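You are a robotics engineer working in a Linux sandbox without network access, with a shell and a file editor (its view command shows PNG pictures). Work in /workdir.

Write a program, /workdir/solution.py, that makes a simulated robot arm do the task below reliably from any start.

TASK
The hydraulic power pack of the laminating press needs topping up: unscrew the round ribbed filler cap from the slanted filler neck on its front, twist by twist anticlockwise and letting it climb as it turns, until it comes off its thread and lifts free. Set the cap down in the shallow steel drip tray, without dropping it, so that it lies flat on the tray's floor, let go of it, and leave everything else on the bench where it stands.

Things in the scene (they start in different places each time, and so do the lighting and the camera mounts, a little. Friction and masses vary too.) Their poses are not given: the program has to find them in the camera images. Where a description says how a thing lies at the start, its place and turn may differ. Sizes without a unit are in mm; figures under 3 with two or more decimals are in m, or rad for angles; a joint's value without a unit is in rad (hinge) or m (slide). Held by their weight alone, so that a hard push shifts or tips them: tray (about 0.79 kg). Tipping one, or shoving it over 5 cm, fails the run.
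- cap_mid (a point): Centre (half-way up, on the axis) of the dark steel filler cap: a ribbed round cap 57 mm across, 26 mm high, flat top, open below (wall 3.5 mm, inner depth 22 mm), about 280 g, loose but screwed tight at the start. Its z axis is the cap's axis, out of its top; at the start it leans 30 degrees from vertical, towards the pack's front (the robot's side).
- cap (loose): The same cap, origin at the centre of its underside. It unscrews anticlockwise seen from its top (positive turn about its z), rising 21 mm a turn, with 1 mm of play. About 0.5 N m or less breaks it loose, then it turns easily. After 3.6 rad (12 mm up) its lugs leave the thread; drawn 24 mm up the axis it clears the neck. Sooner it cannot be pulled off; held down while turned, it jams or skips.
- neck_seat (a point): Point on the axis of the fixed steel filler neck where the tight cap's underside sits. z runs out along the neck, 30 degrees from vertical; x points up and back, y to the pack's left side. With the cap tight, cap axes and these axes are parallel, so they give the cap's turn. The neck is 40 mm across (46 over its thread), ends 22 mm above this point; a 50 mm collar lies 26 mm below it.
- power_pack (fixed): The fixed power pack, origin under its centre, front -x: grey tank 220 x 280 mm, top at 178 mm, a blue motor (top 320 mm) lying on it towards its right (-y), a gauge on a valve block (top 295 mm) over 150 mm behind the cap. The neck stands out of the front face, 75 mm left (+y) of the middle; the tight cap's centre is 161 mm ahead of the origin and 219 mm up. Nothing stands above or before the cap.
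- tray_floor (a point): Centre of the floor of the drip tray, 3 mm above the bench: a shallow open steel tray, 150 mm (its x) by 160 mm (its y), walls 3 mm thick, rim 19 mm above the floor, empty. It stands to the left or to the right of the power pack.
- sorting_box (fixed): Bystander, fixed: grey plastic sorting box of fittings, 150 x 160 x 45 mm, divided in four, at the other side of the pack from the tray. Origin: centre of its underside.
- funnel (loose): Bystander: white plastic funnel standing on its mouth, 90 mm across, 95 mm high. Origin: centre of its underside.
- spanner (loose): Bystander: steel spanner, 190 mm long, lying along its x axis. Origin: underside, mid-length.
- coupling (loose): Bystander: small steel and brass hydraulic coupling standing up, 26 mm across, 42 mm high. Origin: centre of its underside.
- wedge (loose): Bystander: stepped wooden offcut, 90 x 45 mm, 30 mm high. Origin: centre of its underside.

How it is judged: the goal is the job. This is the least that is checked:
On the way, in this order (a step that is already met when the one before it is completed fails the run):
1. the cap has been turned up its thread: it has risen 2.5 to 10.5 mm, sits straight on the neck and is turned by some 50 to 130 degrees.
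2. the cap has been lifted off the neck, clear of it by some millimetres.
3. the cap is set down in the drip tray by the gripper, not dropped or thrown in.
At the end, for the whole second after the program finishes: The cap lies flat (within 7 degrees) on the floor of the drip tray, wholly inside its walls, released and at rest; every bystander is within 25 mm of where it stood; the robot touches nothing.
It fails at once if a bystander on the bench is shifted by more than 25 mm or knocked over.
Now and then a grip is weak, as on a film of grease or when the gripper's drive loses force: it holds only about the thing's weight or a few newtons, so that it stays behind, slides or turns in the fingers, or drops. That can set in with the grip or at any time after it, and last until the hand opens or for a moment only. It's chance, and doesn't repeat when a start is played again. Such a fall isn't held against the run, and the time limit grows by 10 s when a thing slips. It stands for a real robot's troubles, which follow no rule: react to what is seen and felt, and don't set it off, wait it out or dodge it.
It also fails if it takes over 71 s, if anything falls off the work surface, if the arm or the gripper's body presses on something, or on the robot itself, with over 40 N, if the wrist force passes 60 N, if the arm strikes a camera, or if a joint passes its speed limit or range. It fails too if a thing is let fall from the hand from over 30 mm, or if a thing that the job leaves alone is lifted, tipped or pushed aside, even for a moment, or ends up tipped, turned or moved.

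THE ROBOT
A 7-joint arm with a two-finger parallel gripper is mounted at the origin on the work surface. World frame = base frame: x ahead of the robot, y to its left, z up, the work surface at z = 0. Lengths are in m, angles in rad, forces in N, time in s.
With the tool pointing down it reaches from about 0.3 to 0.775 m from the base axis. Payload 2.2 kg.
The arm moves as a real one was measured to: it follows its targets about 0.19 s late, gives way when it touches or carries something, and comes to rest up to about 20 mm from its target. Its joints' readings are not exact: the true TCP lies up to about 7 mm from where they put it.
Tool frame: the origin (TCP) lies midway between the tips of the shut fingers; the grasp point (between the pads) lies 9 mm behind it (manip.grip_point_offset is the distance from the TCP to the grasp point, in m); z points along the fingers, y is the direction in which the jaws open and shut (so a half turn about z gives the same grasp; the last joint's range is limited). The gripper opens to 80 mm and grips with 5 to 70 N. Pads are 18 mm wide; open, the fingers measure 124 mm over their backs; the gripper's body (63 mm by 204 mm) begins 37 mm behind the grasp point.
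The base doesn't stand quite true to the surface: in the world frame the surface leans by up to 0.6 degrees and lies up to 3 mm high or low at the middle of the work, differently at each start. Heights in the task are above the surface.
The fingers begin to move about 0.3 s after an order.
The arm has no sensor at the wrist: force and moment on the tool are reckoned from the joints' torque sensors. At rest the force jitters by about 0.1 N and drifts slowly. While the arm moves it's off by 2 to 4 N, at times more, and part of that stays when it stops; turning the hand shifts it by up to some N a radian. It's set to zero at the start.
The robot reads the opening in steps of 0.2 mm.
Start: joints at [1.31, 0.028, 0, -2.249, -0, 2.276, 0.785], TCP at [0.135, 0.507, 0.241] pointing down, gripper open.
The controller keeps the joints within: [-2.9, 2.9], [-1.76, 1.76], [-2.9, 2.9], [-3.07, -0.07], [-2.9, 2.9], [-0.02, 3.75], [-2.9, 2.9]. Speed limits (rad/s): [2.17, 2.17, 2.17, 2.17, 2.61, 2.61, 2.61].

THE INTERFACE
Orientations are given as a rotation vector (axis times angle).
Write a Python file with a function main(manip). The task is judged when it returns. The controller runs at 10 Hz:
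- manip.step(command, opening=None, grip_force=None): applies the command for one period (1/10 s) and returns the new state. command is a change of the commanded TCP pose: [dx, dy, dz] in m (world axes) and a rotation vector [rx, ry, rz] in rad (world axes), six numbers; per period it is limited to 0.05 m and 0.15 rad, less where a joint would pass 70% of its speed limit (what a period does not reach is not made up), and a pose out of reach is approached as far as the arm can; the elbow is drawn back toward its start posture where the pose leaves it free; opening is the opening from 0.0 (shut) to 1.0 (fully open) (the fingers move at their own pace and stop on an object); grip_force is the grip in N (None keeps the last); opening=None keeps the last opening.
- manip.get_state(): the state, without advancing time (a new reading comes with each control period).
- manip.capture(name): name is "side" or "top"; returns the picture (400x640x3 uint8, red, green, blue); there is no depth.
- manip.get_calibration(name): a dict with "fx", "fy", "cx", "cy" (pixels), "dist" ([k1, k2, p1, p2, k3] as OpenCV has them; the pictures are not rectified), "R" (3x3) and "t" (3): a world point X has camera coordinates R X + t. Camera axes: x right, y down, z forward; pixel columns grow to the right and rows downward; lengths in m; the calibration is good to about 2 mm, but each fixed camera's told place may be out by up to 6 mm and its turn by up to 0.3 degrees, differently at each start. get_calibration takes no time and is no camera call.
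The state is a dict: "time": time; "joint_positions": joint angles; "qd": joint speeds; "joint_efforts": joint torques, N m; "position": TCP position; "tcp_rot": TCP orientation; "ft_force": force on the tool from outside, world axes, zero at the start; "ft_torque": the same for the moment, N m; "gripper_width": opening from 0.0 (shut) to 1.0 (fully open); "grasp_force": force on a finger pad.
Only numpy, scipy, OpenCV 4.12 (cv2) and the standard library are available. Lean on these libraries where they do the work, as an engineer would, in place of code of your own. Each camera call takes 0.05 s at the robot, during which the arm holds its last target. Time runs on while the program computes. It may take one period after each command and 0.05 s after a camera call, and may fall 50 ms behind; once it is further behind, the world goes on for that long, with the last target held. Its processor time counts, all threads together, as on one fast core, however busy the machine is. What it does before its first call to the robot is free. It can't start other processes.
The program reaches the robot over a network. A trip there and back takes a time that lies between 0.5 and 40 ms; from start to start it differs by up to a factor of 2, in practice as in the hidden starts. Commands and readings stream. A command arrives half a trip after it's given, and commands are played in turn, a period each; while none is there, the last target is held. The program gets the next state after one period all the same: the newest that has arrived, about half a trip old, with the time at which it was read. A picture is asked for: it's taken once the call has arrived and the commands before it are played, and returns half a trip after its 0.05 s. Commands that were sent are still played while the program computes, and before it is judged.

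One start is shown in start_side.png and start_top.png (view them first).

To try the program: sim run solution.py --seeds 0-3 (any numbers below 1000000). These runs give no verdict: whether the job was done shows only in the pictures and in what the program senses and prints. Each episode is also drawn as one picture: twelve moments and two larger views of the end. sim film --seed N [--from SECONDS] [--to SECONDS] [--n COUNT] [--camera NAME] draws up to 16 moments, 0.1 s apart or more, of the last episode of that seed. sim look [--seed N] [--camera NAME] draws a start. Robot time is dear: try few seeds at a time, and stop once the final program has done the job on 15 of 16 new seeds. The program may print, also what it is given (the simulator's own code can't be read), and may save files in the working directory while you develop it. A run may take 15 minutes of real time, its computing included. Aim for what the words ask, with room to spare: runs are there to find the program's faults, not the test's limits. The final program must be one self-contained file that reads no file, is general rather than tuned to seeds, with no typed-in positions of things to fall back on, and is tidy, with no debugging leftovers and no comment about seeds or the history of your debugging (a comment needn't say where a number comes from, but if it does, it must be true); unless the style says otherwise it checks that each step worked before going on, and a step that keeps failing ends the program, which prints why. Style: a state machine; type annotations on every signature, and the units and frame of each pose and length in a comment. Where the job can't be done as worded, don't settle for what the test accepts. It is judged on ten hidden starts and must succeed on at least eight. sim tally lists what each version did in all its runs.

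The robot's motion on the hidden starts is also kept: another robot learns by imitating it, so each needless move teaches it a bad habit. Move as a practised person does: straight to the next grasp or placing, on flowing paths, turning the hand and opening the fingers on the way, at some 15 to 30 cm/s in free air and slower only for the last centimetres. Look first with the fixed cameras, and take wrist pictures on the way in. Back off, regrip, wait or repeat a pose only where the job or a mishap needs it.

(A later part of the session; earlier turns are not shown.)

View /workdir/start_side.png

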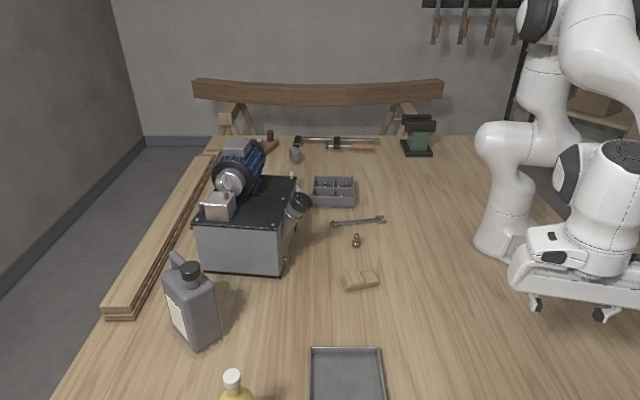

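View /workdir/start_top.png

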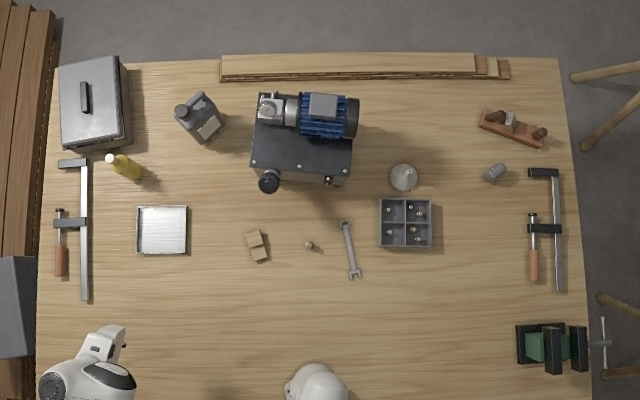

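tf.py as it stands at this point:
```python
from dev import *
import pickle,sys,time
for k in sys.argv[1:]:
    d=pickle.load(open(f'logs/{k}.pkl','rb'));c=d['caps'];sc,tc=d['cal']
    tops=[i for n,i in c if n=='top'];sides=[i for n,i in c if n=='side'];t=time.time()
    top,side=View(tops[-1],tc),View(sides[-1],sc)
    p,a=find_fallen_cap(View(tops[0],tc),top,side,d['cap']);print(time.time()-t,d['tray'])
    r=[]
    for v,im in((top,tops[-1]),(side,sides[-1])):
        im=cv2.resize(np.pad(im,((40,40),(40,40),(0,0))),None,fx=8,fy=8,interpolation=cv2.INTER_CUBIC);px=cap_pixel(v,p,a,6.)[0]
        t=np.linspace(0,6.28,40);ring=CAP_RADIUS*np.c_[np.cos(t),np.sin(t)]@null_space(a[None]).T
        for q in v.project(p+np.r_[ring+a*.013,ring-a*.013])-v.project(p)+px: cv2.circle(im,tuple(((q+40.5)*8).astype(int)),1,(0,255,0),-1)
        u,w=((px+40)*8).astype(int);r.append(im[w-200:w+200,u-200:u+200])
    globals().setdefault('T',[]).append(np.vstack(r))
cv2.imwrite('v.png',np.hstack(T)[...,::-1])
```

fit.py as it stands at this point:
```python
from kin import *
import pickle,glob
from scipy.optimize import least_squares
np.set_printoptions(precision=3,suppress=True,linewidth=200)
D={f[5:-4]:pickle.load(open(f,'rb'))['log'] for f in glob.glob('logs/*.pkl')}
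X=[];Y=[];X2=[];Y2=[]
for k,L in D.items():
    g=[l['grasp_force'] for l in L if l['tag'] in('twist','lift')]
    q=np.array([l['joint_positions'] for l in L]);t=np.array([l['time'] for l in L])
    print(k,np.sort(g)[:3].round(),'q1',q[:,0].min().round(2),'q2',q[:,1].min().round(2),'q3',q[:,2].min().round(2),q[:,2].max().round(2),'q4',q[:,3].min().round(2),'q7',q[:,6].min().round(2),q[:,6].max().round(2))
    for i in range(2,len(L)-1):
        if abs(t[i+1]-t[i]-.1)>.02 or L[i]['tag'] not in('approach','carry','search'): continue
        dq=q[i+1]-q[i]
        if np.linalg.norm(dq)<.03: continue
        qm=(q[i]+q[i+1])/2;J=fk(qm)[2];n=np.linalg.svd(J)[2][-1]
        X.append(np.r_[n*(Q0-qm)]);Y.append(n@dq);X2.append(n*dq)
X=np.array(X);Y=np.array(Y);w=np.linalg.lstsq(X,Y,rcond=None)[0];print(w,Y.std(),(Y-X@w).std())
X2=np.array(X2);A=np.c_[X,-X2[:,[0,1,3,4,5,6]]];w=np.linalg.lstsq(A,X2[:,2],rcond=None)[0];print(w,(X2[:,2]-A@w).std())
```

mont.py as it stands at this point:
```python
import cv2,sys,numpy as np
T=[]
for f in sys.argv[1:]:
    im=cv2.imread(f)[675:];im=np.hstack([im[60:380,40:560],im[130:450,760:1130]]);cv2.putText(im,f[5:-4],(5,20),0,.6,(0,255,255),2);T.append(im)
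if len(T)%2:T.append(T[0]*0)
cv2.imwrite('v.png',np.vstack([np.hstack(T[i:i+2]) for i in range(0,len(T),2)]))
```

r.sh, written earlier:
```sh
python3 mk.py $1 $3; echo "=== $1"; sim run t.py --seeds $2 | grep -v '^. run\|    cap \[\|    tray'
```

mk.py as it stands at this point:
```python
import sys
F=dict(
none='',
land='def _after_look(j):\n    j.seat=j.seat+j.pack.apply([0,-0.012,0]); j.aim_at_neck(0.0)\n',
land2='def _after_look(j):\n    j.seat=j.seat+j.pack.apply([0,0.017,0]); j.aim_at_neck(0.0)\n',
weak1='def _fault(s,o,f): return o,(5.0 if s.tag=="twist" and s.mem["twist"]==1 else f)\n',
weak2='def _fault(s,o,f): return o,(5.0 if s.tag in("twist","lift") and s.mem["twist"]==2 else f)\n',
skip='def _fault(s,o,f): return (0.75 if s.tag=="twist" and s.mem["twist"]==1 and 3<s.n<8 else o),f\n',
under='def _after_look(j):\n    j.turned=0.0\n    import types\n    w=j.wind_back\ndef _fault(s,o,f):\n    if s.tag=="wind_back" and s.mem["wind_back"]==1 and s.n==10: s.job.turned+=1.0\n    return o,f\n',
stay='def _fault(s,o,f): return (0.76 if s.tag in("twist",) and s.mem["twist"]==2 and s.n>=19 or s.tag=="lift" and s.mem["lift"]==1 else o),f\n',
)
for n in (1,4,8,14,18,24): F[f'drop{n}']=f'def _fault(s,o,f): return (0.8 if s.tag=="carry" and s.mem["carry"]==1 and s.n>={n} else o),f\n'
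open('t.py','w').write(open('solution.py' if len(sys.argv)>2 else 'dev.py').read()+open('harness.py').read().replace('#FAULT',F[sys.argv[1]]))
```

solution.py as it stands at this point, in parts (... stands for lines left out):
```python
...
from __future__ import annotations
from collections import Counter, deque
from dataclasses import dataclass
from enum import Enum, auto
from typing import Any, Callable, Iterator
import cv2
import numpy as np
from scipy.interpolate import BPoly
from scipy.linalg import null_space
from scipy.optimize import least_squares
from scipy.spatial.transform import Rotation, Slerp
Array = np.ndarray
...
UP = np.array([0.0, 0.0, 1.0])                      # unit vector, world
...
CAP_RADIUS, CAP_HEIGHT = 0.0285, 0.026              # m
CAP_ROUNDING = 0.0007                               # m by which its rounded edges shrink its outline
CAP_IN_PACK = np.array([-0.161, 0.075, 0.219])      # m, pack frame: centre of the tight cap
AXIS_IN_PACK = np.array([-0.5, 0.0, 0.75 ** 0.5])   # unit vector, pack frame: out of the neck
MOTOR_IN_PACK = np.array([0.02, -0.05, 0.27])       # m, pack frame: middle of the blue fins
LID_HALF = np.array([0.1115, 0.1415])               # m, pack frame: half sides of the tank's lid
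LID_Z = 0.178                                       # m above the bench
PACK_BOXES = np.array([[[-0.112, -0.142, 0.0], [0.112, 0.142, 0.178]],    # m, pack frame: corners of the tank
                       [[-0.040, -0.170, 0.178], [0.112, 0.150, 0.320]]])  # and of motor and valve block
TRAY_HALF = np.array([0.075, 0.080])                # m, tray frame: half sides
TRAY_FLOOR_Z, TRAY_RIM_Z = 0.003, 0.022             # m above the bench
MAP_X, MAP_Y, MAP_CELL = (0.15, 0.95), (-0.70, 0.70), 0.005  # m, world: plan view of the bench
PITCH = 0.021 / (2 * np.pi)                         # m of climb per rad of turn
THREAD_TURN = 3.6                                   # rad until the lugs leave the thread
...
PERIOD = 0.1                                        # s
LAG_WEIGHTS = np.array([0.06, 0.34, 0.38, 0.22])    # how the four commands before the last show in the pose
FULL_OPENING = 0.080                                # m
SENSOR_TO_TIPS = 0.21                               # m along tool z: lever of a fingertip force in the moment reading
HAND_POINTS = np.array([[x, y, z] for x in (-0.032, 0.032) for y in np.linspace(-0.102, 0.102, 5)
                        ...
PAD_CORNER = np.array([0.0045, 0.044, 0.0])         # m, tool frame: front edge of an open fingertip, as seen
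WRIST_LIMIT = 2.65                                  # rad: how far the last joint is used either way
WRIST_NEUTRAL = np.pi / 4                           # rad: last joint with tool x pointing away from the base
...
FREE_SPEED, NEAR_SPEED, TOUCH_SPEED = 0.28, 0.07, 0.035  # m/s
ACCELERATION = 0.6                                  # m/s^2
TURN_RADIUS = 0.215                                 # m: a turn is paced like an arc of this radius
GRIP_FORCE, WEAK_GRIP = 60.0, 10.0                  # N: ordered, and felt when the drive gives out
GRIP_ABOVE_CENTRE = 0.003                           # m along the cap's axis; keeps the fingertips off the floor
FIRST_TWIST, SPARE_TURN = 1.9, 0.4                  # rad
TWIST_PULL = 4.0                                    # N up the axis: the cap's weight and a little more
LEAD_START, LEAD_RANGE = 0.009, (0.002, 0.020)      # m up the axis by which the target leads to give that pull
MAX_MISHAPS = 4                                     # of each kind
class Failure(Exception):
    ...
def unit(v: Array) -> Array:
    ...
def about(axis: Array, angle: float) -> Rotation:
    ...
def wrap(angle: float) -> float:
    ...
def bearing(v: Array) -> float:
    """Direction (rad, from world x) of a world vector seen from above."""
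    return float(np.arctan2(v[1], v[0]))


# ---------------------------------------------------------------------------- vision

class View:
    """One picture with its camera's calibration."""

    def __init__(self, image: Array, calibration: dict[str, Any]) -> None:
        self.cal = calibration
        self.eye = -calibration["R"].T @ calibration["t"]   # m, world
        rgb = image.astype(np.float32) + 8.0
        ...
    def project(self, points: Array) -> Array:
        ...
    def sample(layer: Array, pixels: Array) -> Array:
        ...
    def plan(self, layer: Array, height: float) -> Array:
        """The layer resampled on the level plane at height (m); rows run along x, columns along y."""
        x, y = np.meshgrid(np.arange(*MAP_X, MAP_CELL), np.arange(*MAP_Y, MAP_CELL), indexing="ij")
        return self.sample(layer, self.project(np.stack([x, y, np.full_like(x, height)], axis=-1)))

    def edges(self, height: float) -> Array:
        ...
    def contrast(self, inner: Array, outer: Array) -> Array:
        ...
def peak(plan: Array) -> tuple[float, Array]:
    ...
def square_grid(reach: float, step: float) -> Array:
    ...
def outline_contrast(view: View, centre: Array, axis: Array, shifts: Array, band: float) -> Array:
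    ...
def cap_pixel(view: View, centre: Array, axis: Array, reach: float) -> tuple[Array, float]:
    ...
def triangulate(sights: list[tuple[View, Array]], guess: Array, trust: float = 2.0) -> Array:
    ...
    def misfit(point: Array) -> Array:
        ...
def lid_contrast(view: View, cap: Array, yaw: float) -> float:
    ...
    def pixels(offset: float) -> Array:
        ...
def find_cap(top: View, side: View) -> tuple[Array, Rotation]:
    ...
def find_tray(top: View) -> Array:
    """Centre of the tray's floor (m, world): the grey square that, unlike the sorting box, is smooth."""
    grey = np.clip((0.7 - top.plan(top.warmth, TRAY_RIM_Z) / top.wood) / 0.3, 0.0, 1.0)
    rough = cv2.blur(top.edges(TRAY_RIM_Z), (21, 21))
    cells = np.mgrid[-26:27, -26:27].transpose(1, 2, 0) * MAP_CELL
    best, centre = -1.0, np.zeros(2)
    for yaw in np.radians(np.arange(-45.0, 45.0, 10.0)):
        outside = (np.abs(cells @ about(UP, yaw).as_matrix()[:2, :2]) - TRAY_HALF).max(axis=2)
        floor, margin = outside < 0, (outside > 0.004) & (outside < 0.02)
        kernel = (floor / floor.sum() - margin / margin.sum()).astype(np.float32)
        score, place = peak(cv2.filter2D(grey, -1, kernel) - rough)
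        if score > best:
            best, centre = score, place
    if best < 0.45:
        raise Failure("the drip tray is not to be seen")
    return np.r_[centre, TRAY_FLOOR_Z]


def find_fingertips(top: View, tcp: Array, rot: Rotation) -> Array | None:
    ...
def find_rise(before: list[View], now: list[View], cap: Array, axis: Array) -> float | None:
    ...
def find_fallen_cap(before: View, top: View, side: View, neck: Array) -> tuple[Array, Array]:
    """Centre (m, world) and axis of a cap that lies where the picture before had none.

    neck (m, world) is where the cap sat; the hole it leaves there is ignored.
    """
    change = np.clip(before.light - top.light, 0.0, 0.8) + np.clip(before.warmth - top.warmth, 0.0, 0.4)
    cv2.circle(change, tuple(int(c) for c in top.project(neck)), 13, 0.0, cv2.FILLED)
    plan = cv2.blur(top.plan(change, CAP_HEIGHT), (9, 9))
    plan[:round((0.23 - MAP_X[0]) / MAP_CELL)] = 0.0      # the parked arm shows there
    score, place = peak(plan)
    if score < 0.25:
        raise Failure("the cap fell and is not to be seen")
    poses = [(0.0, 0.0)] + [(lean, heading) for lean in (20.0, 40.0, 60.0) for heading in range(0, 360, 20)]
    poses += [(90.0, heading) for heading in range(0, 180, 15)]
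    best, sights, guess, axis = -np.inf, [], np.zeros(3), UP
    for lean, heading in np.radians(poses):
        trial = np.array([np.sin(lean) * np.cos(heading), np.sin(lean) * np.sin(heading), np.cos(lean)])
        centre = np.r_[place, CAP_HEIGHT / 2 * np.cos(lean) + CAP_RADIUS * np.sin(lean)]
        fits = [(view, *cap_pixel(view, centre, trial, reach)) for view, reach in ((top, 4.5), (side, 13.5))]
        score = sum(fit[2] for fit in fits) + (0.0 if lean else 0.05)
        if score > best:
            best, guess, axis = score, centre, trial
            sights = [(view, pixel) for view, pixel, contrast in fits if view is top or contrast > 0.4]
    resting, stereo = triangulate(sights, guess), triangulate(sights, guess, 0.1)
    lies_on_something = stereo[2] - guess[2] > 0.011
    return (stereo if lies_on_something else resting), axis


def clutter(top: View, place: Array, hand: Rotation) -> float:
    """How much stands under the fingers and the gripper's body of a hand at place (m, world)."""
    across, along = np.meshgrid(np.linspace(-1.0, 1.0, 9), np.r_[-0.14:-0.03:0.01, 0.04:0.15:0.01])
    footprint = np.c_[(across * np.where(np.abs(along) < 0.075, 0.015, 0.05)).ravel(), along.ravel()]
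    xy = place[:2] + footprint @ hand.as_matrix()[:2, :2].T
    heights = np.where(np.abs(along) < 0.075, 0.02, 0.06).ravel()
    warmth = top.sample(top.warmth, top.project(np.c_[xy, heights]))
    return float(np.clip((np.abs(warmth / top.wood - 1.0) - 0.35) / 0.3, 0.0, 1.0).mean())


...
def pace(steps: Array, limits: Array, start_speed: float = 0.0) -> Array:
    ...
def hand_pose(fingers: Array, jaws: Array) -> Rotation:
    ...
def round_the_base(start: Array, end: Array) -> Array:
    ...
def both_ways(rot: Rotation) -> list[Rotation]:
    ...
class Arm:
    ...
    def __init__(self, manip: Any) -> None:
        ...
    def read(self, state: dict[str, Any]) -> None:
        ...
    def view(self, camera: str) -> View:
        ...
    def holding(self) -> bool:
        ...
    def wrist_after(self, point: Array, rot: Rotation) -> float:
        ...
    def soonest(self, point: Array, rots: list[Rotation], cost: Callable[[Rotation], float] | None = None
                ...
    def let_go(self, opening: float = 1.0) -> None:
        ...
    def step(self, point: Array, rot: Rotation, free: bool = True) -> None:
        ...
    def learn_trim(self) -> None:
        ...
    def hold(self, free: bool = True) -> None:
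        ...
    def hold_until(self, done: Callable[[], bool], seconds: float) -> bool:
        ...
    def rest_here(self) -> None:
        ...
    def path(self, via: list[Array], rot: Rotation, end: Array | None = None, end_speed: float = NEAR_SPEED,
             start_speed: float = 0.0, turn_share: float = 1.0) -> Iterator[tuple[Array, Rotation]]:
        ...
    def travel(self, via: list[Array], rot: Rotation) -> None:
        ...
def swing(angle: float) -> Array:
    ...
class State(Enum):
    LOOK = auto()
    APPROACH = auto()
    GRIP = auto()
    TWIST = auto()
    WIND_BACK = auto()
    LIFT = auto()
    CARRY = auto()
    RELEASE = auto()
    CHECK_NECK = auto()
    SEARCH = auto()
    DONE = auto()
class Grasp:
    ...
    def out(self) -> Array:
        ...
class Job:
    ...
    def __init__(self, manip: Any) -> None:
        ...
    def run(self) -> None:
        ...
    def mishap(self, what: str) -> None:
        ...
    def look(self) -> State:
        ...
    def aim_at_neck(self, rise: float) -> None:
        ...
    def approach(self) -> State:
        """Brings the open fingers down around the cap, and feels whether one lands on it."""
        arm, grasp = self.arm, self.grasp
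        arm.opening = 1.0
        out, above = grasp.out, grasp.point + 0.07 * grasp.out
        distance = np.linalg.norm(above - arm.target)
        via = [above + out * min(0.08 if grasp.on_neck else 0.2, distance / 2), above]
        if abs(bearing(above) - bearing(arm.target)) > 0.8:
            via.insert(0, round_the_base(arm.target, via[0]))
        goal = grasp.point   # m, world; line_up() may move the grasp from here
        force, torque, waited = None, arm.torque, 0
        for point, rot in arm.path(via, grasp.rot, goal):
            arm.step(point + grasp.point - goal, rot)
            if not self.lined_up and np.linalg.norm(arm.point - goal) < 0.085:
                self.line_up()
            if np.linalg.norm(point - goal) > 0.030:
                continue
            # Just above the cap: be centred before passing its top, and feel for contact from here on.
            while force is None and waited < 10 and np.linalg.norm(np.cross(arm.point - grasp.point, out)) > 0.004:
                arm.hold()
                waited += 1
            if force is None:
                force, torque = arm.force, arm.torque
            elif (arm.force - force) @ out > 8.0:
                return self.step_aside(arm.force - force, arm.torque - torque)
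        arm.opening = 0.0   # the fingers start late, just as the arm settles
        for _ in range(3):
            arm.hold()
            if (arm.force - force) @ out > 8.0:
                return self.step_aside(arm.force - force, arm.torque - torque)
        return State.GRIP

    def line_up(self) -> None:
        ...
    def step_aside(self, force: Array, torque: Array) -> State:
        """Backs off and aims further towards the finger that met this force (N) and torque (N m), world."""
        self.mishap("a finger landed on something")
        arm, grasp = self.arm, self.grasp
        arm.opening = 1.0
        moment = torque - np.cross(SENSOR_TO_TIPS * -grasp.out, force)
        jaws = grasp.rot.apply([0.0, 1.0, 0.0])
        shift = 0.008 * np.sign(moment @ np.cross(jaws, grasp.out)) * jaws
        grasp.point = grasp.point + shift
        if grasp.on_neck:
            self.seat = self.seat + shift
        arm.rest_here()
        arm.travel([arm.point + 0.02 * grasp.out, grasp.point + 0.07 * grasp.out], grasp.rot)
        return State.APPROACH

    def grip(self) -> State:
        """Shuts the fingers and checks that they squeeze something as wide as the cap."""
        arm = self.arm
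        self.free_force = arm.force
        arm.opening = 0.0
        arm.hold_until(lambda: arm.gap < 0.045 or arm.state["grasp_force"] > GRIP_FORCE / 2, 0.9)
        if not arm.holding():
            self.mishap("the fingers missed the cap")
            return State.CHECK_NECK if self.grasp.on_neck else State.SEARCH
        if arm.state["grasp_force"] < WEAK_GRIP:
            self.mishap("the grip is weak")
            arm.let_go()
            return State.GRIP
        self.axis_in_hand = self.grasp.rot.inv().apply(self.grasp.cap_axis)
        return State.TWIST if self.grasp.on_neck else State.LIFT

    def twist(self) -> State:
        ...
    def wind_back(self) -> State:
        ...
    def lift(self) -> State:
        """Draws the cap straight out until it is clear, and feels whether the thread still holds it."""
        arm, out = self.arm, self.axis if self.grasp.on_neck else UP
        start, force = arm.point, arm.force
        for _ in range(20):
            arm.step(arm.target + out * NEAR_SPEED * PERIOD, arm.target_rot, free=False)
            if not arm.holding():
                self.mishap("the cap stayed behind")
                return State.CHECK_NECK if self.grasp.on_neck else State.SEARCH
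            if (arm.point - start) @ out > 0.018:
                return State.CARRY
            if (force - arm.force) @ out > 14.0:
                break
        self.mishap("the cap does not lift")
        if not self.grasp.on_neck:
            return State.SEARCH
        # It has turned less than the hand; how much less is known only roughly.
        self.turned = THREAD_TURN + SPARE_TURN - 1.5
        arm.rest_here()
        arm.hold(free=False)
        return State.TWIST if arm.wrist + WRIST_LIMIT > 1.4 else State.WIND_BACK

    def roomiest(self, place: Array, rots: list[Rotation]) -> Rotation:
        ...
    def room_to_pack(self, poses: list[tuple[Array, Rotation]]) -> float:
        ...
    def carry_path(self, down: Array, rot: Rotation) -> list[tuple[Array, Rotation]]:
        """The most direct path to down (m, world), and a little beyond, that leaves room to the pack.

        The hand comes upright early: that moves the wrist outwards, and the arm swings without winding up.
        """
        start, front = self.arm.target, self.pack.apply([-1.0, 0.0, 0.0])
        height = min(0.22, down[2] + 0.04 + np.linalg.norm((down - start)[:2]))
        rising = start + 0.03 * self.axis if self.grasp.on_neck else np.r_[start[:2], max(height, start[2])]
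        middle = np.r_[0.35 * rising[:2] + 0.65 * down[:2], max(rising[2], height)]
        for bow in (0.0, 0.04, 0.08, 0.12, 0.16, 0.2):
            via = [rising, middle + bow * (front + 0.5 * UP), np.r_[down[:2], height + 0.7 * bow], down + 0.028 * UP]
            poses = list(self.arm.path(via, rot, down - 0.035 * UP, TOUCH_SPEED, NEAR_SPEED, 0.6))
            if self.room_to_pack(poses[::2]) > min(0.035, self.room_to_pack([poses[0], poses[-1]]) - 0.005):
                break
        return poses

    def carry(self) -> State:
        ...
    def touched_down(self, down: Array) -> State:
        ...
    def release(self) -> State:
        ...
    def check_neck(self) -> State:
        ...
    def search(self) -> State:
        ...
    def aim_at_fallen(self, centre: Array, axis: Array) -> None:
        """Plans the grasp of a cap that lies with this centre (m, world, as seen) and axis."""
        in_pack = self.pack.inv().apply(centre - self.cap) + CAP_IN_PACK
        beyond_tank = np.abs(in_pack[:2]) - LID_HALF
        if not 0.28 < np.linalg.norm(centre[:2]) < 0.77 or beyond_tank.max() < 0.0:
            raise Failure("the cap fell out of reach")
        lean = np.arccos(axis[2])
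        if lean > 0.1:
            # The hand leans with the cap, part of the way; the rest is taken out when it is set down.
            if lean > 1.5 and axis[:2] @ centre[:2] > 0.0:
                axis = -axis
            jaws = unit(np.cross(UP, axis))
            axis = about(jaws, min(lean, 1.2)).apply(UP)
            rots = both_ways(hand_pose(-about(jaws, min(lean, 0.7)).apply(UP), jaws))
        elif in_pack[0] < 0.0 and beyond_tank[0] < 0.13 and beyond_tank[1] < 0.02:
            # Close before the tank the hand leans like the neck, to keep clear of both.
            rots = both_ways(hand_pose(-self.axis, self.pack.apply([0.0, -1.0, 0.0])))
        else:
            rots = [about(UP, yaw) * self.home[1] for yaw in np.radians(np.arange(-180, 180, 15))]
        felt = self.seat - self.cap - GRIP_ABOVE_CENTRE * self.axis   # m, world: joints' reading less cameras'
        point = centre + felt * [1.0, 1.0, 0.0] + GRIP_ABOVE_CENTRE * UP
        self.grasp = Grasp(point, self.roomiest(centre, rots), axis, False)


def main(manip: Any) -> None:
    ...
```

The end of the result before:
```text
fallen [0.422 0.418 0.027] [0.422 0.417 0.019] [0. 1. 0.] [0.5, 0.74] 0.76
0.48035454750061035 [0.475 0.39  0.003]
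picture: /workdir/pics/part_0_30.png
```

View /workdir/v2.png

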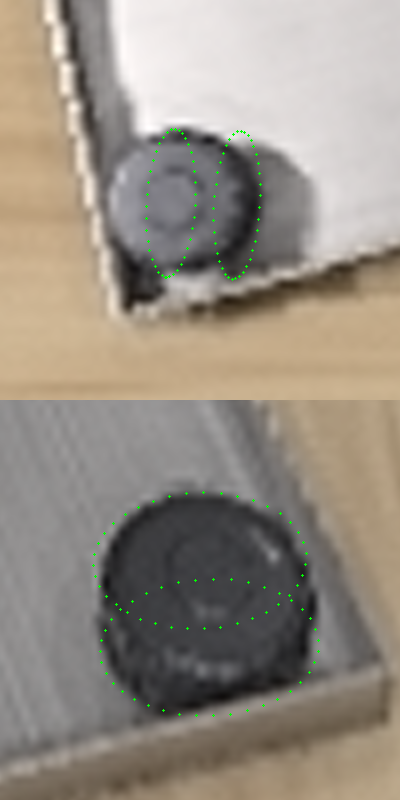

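```bash
cd /workdir; python3 - <<'E'
s=open('dev.py').read()
def rep(a,b):
    global s
    assert s.count(a)==1,a
    s=s.replace(a,b)
rep("    plan[:round((0.23 - MAP_X[0]) / MAP_CELL)] = 0.0      # the parked arm shows there\n",
"    x, y = plan_grid()\n    plan[(np.hypot(x, y) < 0.18) | (x < 0.25) & (y > 0.3)] = 0.0      # the parked arm shows there\n")
rep('''        x, y = np.meshgrid(np.arange(*MAP_X, MAP_CELL), np.arange(*MAP_Y, MAP_CELL), indexing="ij")
''','''        x, y = plan_grid()
''')
rep('''class View:''','''def plan_grid() -> list[Array]:
    """x and y (m, world) of the cells of a plan view."""
    return np.meshgrid(np.arange(*MAP_X, MAP_CELL), np.arange(*MAP_Y, MAP_CELL), indexing="ij")


class View:''')
rep("        if score > best:\n            best, guess, axis","        globals().setdefault('SC', {}).setdefault(round(lean, 1), []).append(score)  # DEBUG\n        if score > best:\n            best, guess, axis")
open('dev.py','w').write(s)
E
sed -i 's/print(time.time()-t,d\[.tray.\])/import dev;print({float(k):round(max(v),2) for k,v in dev.SC.items()});dev.SC.clear()/' tf.py; python3 tf.py 41653 3919 40411 31665 2304 12974 3925
```

```text
fallen [0.422 0.418 0.027] [0.422 0.417 0.019] [0. 1. 0.] [0.5, 0.74] 0.76
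{0.0: 1.08, 0.3: 1.18, 0.7: 1.11, 1.0: 1.07, 1.6: 1.24}
fallen [0.379 0.352 0.015] [0.38  0.354 0.027] [0. 0. 1.] [0.6, 0.54] 0.6
{0.0: 1.19, 0.3: 1.19, 0.7: 1.14, 1.0: 1.05, 1.6: 0.9}
fallen [0.441 0.336 0.013] [0.441 0.335 0.009] [0. 0. 1.] [0.46, 0.67] 0.77
{0.0: 1.18, 0.3: 1.12, 0.7: 1.15, 1.0: 1.03, 1.6: 1.05}
fallen [0.543 0.11  0.013] [0.542 0.11  0.015] [0. 0. 1.] [0.81, 0.79] 1.02
{0.0: 1.65, 0.3: 1.58, 0.7: 1.47, 1.0: 1.53, 1.6: 1.3}
fallen [ 0.418 -0.245  0.014] [ 0.419 -0.242  0.018] [0. 0. 1.] [0.66, 0.52] 0.7
{0.0: 1.23, 0.3: 1.13, 0.7: 1.08, 1.0: 1.06, 1.6: 0.79}
fallen [0.431 0.306 0.013] [0.431 0.305 0.01 ] [0. 0. 1.] [0.58, 0.67] 0.82
{0.0: 1.3, 0.3: 1.24, 0.7: 1.27, 1.0: 1.17, 1.6: 1.19}
fallen [ 0.173 -0.088  0.013] [ 0.173 -0.088  0.012] [0. 0. 1.] [0.63, 0.83] 0.89
{0.0: 1.51, 0.3: 1.39, 0.7: 1.31, 1.0: 1.35, 1.6: 1.1}
```

```bash
cd /workdir; python3 - <<'E'
s=open('dev.py').read()
def rep(a,b):
    global s
    assert s.count(a)==1,a
    s=s.replace(a,b)
rep("(0.0 if lean else 0.05)","(0.0 if lean else 0.23)   # a fallen cap mostly lies flat")
rep("if not 0.28 < np.linalg.norm(centre[:2]) < 0.77 or","reach = np.linalg.norm(centre[:2])   # m from the base axis\n        if not 0.18 < reach < 0.77 or")
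rep('''        elif in_pack[0] < 0.0''','''        elif reach < 0.33:
            # Close to the base the fingers point inwards, so that the elbow need not fold so far.
            jaws = unit(np.cross(UP, centre))
            rots = both_ways(hand_pose(-about(jaws, min(4.5 * (0.34 - reach), 0.6)).apply(UP), jaws))
        elif in_pack[0] < 0.0''')
rep('''        self.grasp = Grasp(point, self.roomiest(centre, rots), axis, False)
''','''        self.grasp = Grasp(point, self.roomiest(centre, rots), axis, False)
''')
rep('''        rising = start + 0.03 * self.axis if self.grasp.on_neck else np.r_[start[:2], max(height, start[2])]
''','''        rising = start + self.grasp.out * (0.03 if self.grasp.on_neck else max(height - start[2], 0.0))
''')
rep('''        arm.opening = 1.0
        moment = torque''','''        if not grasp.on_neck and self.mishaps[LANDED] % 2:
            # Most likely the bench or the tray's rim, which the fallen cap stands above: try it from here.
            arm.rest_here()
            arm.step(arm.target + 0.002 * UP, arm.target_rot, free=False)
            return State.GRIP
        arm.opening = 1.0
        moment = torque''')
rep('self.mishap("a finger landed on something")','self.mishap(landed)')
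s=s.replace("LANDED","landed").replace('        self.mishap(landed)','        landed = "a finger landed on something"\n        self.mishap(landed)')
rep('''        if not arm.holding():
            self.mishap("the fingers missed the cap")''','''        caught_wall = not self.grasp.on_neck and arm.gap > 2 * CAP_RADIUS + 0.002
        if caught_wall or not arm.holding():
            self.mishap("the fingers missed the cap")''')
rep('''    return float(np.clip((np.abs(warmth / top.wood - 1.0) - 0.35) / 0.3, 0.0, 1.0).mean())
''','''    return float(np.clip((np.abs(warmth / top.wood - 1.0) - 0.35) / 0.3, 0.0, 1.0).mean())
''')
open('dev.py','w').write(s)
E
for a in "drop1 30" "drop18 31"; do sh r.sh $a | grep -v 'printed\|LOOK\|WIND\|seat\|aim\|tips\|TWIST'; done; python3 fit.py | grep '^3925\|^41653'; python3 mont.py $(ls -t pics/film_*|head -2)
```

View /workdir/v.png

```text
=== drop1
seed 30: ran (34.43 s, 0.23 s of it while the program computed)
  peaks (forces smoothed over 0.04 s; joint_speed as a share of its limit): {'wrist_N': 7.78, 'joint_speed': 0.6}
      0.0 s  APPROACH
      4.3 s  GRIP
      9.3 s  GRIP
    slip False False 0.058217142857142856 6.033839501906186 0.04443212172909295
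     10.0 s  mishap: the cap slipped while it was turned
     10.0 s  CHECK_NECK
    rise [[0.85 0.85 0.85 0.84 0.83 0.82 0.8  0.79 0.77 0.76 0.74 0.71 0.7  0.67
      0.65]
     [0.68 0.83 0.97 1.08 1.13 1.15 1.15 1.12 1.07 0.99 0.84 0.67 0.46 0.28
      0.22]]
     11.3 s  APPROACH
     13.2 s  GRIP
     16.2 s  LIFT
     16.8 s  CARRY
     17.3 s  mishap: the cap left the fingers
       down [ 19.6 445.2 295.4] q7 -1.88 tilt 25.7
     17.3 s  CHECK_NECK
    rise [[0.21 0.19 0.18 0.16 0.15 0.13 0.12 0.09 0.08 0.06 0.06 0.05 0.04 0.04
      0.04]
     [0.29 0.23 0.17 0.17 0.17 0.17 0.17 0.15 0.13 0.13 0.12 0.11 0.1  0.11
      0.11]]
     19.8 s  SEARCH
    fallen [ 0.342 -0.156  0.013] [ 0.342 -0.155  0.014] [0. 0. 1.] [0.76, 0.83] 0.99
     23.0 s  APPROACH
     27.7 s  GRIP
     28.0 s  LIFT
     28.7 s  CARRY
    touched down 2 mm from the tray's centre, +4 mm in height
       down [ 2.2 -1.1 19.6] q7 -1.73 tilt 0.6
     31.8 s  RELEASE
    key 3925 [0.512 0.011 0.219] 0.06 [ 0.455 -0.47   0.003]
seed 30 drawn, picture: /workdir/pics/film_54_30.png
=== drop18
seed 31: ran (26.57 s, 0.33 s of it while the program computed)
  peaks (forces smoothed over 0.04 s; joint_speed as a share of its limit): {'wrist_N': 15.01, 'joint_speed': 0.61}
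      0.0 s  APPROACH
      4.4 s  GRIP
      9.4 s  GRIP
     11.8 s  LIFT
     12.3 s  CARRY
     14.5 s  mishap: the cap left the fingers
       down [ -4.1 -10.1  79.9] q7 -0.3 tilt 0.4
     14.5 s  SEARCH
    fallen [0.421 0.41  0.012] [0.421 0.409 0.009] [0. 0. 1.] [0.42, 0.66] 0.76
     17.4 s  APPROACH
     20.7 s  mishap: a finger landed on something
     20.8 s  GRIP
     21.4 s  LIFT
     22.1 s  CARRY
    touched down 4 mm from the tray's centre, +16 mm in height
       down [ 1.1  3.5 31.8] q7 -0.42 tilt 0.4
     23.9 s  RELEASE
    key 41653 [ 0.48  -0.032  0.22 ] -0.01 [0.475 0.39  0.003]
seed 31 drawn, picture: /workdir/pics/film_55_31.png
3925 [ 6.  6. 19.] q1 -0.69 q2 -0.56 q3 -0.67 0.53 q4 -2.85 q7 -1.95 0.88
41653 [60. 60. 60.] q1 -0.03 q2 -0.67 q3 -0.54 0.28 q4 -2.87 q7 -1.15 0.93
```

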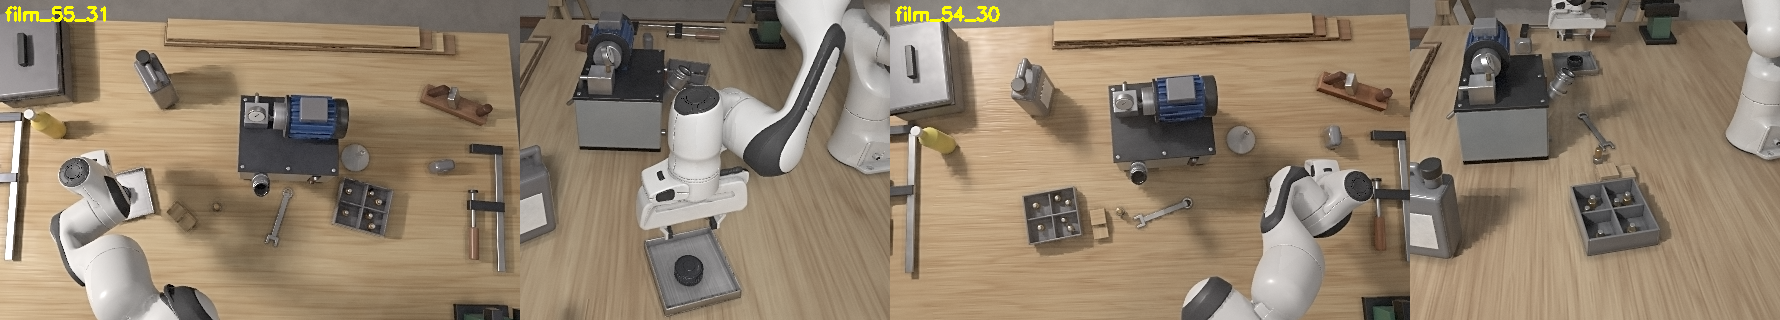

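```bash
cd /workdir; python3 - <<'E'
s=open('mk.py').read()
s=s.replace("open('t.py'","""for k,pos in dict(tank='j.cap+j.pack.apply([-0.03,-0.09,0])',base='np.array([0.27,-0.04,0.16])').items():
    F[k]=f'''def _after_look(j):
    j.real=j.tray; j.tray={pos}
def _fault(s,o,f):
    j=s.job
    if s.tag in("search","check_neck"): j.tray=j.real
    return (0.8 if s.tag=="carry" and s.mem["carry"]==1 and np.linalg.norm(j.arm.point-j.tray)<.05 else o),f
'''
open('t.py'""")
open('mk.py','w').write(s)
E
for a in "tank 34" "base 35"; do sh r.sh $a | grep -v 'printed\|LOOK\|WIND\|seat\|aim\|tips\|TWIST'; done; python3 mont.py $(ls -t pics/film_*|head -2); sim tally | tail -4
```

View /workdir/v.png

```text
=== tank
seed 34: ran (56.32 s, 0.62 s of it while the program computed)
  peaks (forces smoothed over 0.04 s; joint_speed as a share of its limit): {'wrist_N': 39.01, 'joint_speed': 0.76}
      0.0 s  APPROACH
      3.9 s  GRIP
      8.9 s  GRIP
     11.3 s  LIFT
     11.9 s  CARRY
     14.3 s  mishap: the cap left the fingers
       down [ 0.2  0.2 34.6] q7 0.49 tilt 0.5
     14.3 s  CHECK_NECK
    rise [[ 0.2   0.19  0.18  0.17  0.17  0.16  0.16  0.15  0.15  0.15  0.14  0.14
       0.14  0.13  0.13]
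     [ 0.19  0.13  0.07  0.02 -0.02 -0.03 -0.01  0.    0.02  0.02  0.02  0.01
       0.   -0.    0.02]]
     15.4 s  SEARCH
    fallen [ 0.503 -0.063  0.013] [ 0.503 -0.063  0.013] [0. 0. 1.] [0.55, 0.3] 0.88
     18.3 s  APPROACH
     23.7 s  GRIP
     24.2 s  mishap: the fingers missed the cap
     24.2 s  SEARCH
    fallen [ 0.503 -0.063  0.013] [ 0.503 -0.063  0.013] [0. 0. 1.] [0.56, 0.29] 0.89
     28.2 s  APPROACH
     33.7 s  GRIP
     34.2 s  mishap: the fingers missed the cap
     34.2 s  SEARCH
    fallen [ 0.503 -0.063  0.013] [ 0.503 -0.063  0.013] [0. 0. 1.] [0.54, 0.29] 0.87
     38.2 s  APPROACH
     43.6 s  GRIP
     44.1 s  mishap: the fingers missed the cap
     44.1 s  SEARCH
    fallen [ 0.503 -0.063  0.013] [ 0.503 -0.063  0.013] [0. 0. 1.] [0.55, 0.28] 0.87
     48.9 s  APPROACH
     54.0 s  mishap: a finger landed on something
     54.1 s  GRIP
     54.9 s  mishap: the fingers missed the cap
    Stopped the fingers missed the cap, 4 times
    key 30824 [0.472 0.115 0.218] 0.09 [ 0.475 -0.465  0.003]
seed 34 drawn, picture: /workdir/pics/film_56_34.png
=== base
seed 35: ran (34.88 s, 0.28 s of it while the program computed)
  peaks (forces smoothed over 0.04 s; joint_speed as a share of its limit): {'wrist_N': 15.45, 'joint_speed': 0.44}
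      0.0 s  APPROACH
      4.2 s  GRIP
      9.2 s  GRIP
    slip False False 0.056571428571428564 8.586950595380799 0.04573803869815889
      9.9 s  mishap: the cap slipped while it was turned
      9.9 s  CHECK_NECK
    rise [[0.76 0.78 0.8  0.82 0.84 0.85 0.86 0.86 0.87 0.87 0.86 0.85 0.82 0.79
      0.75]
     [0.57 0.65 0.74 0.84 0.92 0.97 0.98 0.98 0.98 0.93 0.84 0.72 0.59 0.46
      0.34]]
     11.2 s  APPROACH
     13.1 s  GRIP
     15.4 s  LIFT
     16.0 s  CARRY
     19.0 s  mishap: the cap left the fingers
       down [ 2.  -1.4 28.7] q7 -1.23 tilt 0.6
     19.0 s  SEARCH
    fallen [ 0.552 -0.402  0.013] [ 0.552 -0.402  0.013] [0. 0. 1.] [0.33, 0.28] 0.45
     24.1 s  APPROACH
     29.9 s  mishap: a finger landed on something
     30.0 s  GRIP
     30.2 s  LIFT
     30.9 s  CARRY
    touched down 5 mm from the tray's centre, -3 mm in height
       down [-4.5  2.7 13.1] q7 -1.21 tilt 0.3
     32.2 s  RELEASE
    key 568 [0.449 0.001 0.219] 0.29 [ 0.55  -0.405  0.003]
seed 35 drawn, picture: /workdir/pics/film_57_35.png
version 21, t.py: 1 runs, on seeds 30; peak wrist force 8 N, highest fall 264 mm, largest shift of a thing to be left alone 0 mm
version 22, t.py: 1 runs, on seeds 31; peak wrist force 15 N, highest fall 84 mm, largest shift of a thing to be left alone 0 mm
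version 23, t.py: 1 runs, on seeds 34; peak wrist force 39 N, highest fall 161 mm, largest shift of a thing to be left alone 199 mm
version 24, t.py: 1 runs, on seeds 35; peak wrist force 15 N, highest fall 11 mm, largest shift of a thing to be left alone 0 mm
```

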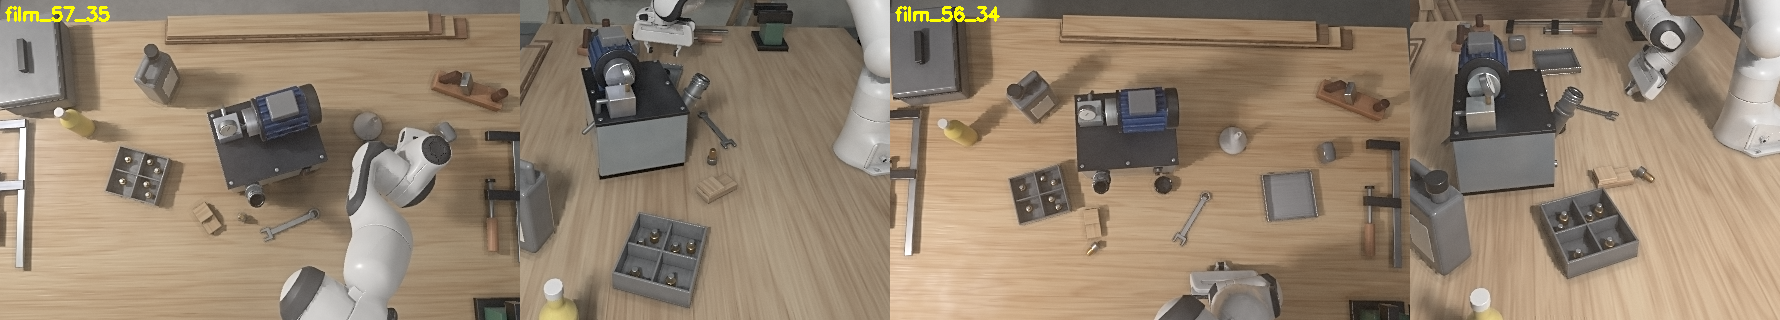

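```bash
cd /workdir; python3 - <<'E'
import pickle,numpy as np
np.set_printoptions(precision=2,suppress=True,linewidth=200)
d=pickle.load(open('logs/30824.pkl','rb'))
for i,l in enumerate(d['log']):
    if 15<l['time']<29 and i%3==0: print(round(l['time'],1),l['tag'],l['joint_positions'],(l['position']*1e3).round(),(l['cp']*1e3).round(),(l['trim']*1e3).round(),l['ft_force'].round(),round(l['gripper_width']*80))
E
sim film --seed 34 --from 14 --to 24.5 --n 16
```

```text
15.1 check_neck [ 0.07 -0.34  0.15 -2.7   0.07  2.72  0.75] [450.  92. 269.] [418. 107. 296.] [-14.  -2.   4.] [3. 2. 1.] 80
15.4 check_neck [ 0.07 -0.52  0.24 -2.83  0.07  2.81  0.92] [421. 115. 298.] [418. 111. 302.] [-11.  -7.   3.] [2. 2. 0.] 80
15.9 search [ 0.07 -0.55  0.24 -2.84  0.07  2.81  0.93] [418. 114. 302.] [424. 125. 307.] [-1. -2.  0.] [ 3.  2. -1.] 80
16.2 search [ 0.16 -0.52  0.18 -2.79  0.07  2.73  0.78] [416. 134. 305.] [406. 171. 310.] [4. 1. 2.] [ 4.  1. -1.] 80
16.5 search [ 0.34 -0.49  0.13 -2.7   0.07  2.53  0.57] [389. 193. 308.] [365. 240. 306.] [ 6. -1.  3.] [ 1.  1. -0.] 80
16.8 search [ 0.49 -0.44  0.16 -2.62  0.07  2.39  0.49] [346. 262. 302.] [319. 308. 296.] [ 6. -2.  2.] [ 2.  1. -0.] 80
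17.1 search [ 0.61 -0.35  0.23 -2.54  0.07  2.33  0.48] [300. 328. 292.] [270. 374. 283.] [ 6. -3.  2.] [ 2.  1. -0.] 80
17.4 search [ 0.71 -0.25  0.3  -2.46  0.07  2.3   0.51] [251. 391. 278.] [215. 436. 267.] [ 6. -2.  2.] [ 0.  3. -1.] 80
17.7 search [ 0.81 -0.13  0.36 -2.38  0.05  2.3   0.63] [194. 451. 261.] [162. 487. 248.] [ 6. -2.  2.] [ 0.  1. -1.] 80
18.0 search [ 0.9  -0.02  0.38 -2.3   0.01  2.3   0.75] [149. 491. 244.] [142. 506. 240.] [ 7. -1.  2.] [-1.  2. -1.] 80
18.3 search [ 0.93  0.03  0.37 -2.26 -0.01  2.3   0.78] [140. 504. 238.] [140. 510. 241.] [4. 3. 2.] [ 2.  1. -1.] 80
18.8 approach [ 0.97  0.03  0.33 -2.25 -0.01  2.29  0.78] [142. 506. 238.] [156. 490. 241.] [1. 1. 2.] [-0.  0.  0.] 80
19.1 approach [ 0.98  0.01  0.25 -2.28 -0.01  2.29  0.74] [174. 485. 234.] [203. 431. 242.] [-3. -4.  4.] [-0.  2. -2.] 80
19.4 approach [ 0.94 -0.1   0.14 -2.41 -0.01  2.3   0.64] [227. 418. 237.] [248. 362. 243.] [-5. -5.  5.] [-0.  1. -1.] 80
19.7 approach [ 0.87 -0.23  0.05 -2.57 -0.03  2.37  0.59] [270. 345. 239.] [285. 291. 240.] [-7. -5.  5.] [ 2.  1. -1.] 80
20.0 approach [ 0.77 -0.35 -0.03 -2.71 -0.08  2.47  0.59] [306. 271. 235.] [318. 217. 233.] [-8. -3.  5.] [-1.  1. -1.] 80
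20.3 approach [ 0.62 -0.44 -0.1  -2.84 -0.14  2.6   0.59] [337. 193. 228.] [346. 143. 222.] [-9. -2.  4.] [ 1.  1. -1.] 80
20.6 approach [ 0.45 -0.47 -0.18 -2.95 -0.19  2.77  0.59] [363. 116. 216.] [374.  70. 204.] [-10.   0.   4.] [ 2.  2. -1.] 80
20.9 approach [ 0.31 -0.41 -0.29 -3.01 -0.21  3.01  0.59] [384.  44. 201.] [404.   2. 171.] [-9.  2.  3.] [ 2.  2. -1.] 80
21.2 approach [ 0.49 -0.23 -0.63 -2.99 -0.21  3.25  0.59] [400.  -6. 167.] [443. -47. 115.] [-7.  3.  1.] [ 3.  0. -1.] 80
21.5 approach [ 0.93 -0.16 -1.08 -2.95 -0.22  3.31  0.59] [411.  -7. 149.] [479. -60.  61.] [ 1. -2. -5.] [ 3.  2. -1.] 80
21.8 approach [ 1.38 -0.16 -1.53 -2.92 -0.18  3.36  0.58] [422.  -6. 140.] [517. -82.   6.] [ 25. -25. -35.] [ 2.  3. -1.] 80
22.1 approach [ 1.85 -0.18 -1.96 -2.87 -0.03  3.41  0.46] [442. -14. 131.] [545. -98. -26.] [ 45. -42. -55.] [ 2.  2. -1.] 80
22.4 approach [ 2.08 -0.27 -2.18 -2.8   0.14  3.44  0.3 ] [460. -26. 117.] [ 573. -127.  -46.] [ 74. -71. -76.] [ 3.  1. -1.] 80
22.7 approach [ 2.18 -0.38 -2.3  -2.71  0.26  3.47  0.16] [483. -52. 100.] [ 578. -131.  -50.] [ 79. -75. -79.] [4. 2. 0.] 80
23.0 approach [ 2.2  -0.42 -2.31 -2.69  0.33  3.49  0.1 ] [487. -53.  93.] [ 579. -135.  -51.] [ 80. -79. -80.] [4. 2. 0.] 80
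23.3 approach [ 2.25 -0.43 -2.34 -2.67  0.41  3.52  0.06] [490. -55.  91.] [ 590. -135.  -69.] [ 80. -80. -80.] [3. 2. 0.] 80
23.6 approach [ 2.31 -0.49 -2.38 -2.63  0.44  3.55  0.02] [498. -53.  77.] [ 591. -135.  -72.] [ 80. -80. -80.] [4. 2. 0.] 80
23.9 grip [ 2.32 -0.51 -2.38 -2.62  0.46  3.56  0.01] [500. -54.  73.] [ 591. -135.  -72.] [ 80. -80. -80.] [ 5.  2. -0.] 66
24.2 grip [ 2.32 -0.51 -2.38 -2.62  0.47  3.56 -0.  ] [500. -54.  73.] [ 591. -135.  -72.] [ 80. -80. -80.] [ 5.  2. -1.] 36
24.5 search [ 2.32 -0.51 -2.38 -2.61  0.48  3.56 -0.01] [501. -55.  74.] [ 591. -135.  -43.] [ 80. -80. -80.] [ 5.  2. -2.] 6
24.8 search [ 2.24 -0.4  -2.27 -2.61  0.53  3.47 -0.01] [514. -49. 112.] [ 591. -134.   32.] [ 80. -80. -80.] [ 3.  4. -2.] 29
25.1 search [ 1.89 -0.14 -1.91 -2.6   0.8   3.19 -0.17] [514. -59. 182.] [ 584. -124.  115.] [ 78. -80. -80.] [4. 2. 1.] 58
25.4 search [ 1.92  0.24 -1.97 -2.56  0.98  2.72 -0.32] [500. -49. 224.] [567. -79. 182.] [ 78. -77. -80.] [ 2.  1. -4.] 80
25.7 search [ 2.08  0.58 -2.11 -2.52  0.89  2.32 -0.32] [479.  13. 290.] [533.  -6. 209.] [ 78. -75. -80.] [2. 2. 1.] 80
26.0 search [ 2.24  0.74 -2.14 -2.51  0.81  2.11 -0.32] [439.  91. 308.] [494.  67. 214.] [ 79. -75. -80.] [ 2.  3. -1.] 80
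26.3 search [ 2.4   0.8  -2.14 -2.5   0.77  1.99 -0.32] [397. 160. 310.] [452. 139. 212.] [ 79. -76. -80.] [2. 3. 1.] 80
26.6 search [ 2.54  0.83 -2.11 -2.48  0.76  1.91 -0.25] [354. 229. 307.] [406. 209. 205.] [ 79. -75. -80.] [ 0.  1. -1.] 80
26.9 search [ 2.66  0.83 -2.04 -2.43  0.76  1.87 -0.15] [307. 297. 299.] [358. 276. 195.] [ 79. -75. -80.] [ 0.  1. -2.] 80
27.2 search [ 2.73  0.83 -1.94 -2.37  0.77  1.85 -0.04] [258. 360. 289.] [306. 341. 183.] [ 80. -74. -80.] [ 1.  1. -1.] 80
27.5 search [ 2.76  0.83 -1.82 -2.28  0.81  1.84  0.08] [206. 424. 275.] [250. 402. 168.] [ 80. -72. -80.] [ 1.  3. -2.] 80
27.8 search [ 2.76  0.83 -1.71 -2.19  0.86  1.84  0.19] [154. 478. 261.] [219. 433. 160.] [ 80. -71. -80.] [-1.  3. -1.] 80
28.1 search [ 2.76  0.83 -1.67 -2.16  0.87  1.84  0.22] [133. 498. 258.] [215. 442. 159.] [ 80. -65. -80.] [1. 0. 0.] 80
28.7 approach [ 2.76  0.83 -1.66 -2.15  0.87  1.84  0.22] [131. 502. 260.] [225. 438. 159.] [ 80. -61. -80.] [1. 1. 1.] 80
picture: /workdir/pics/part_1_34.png
```

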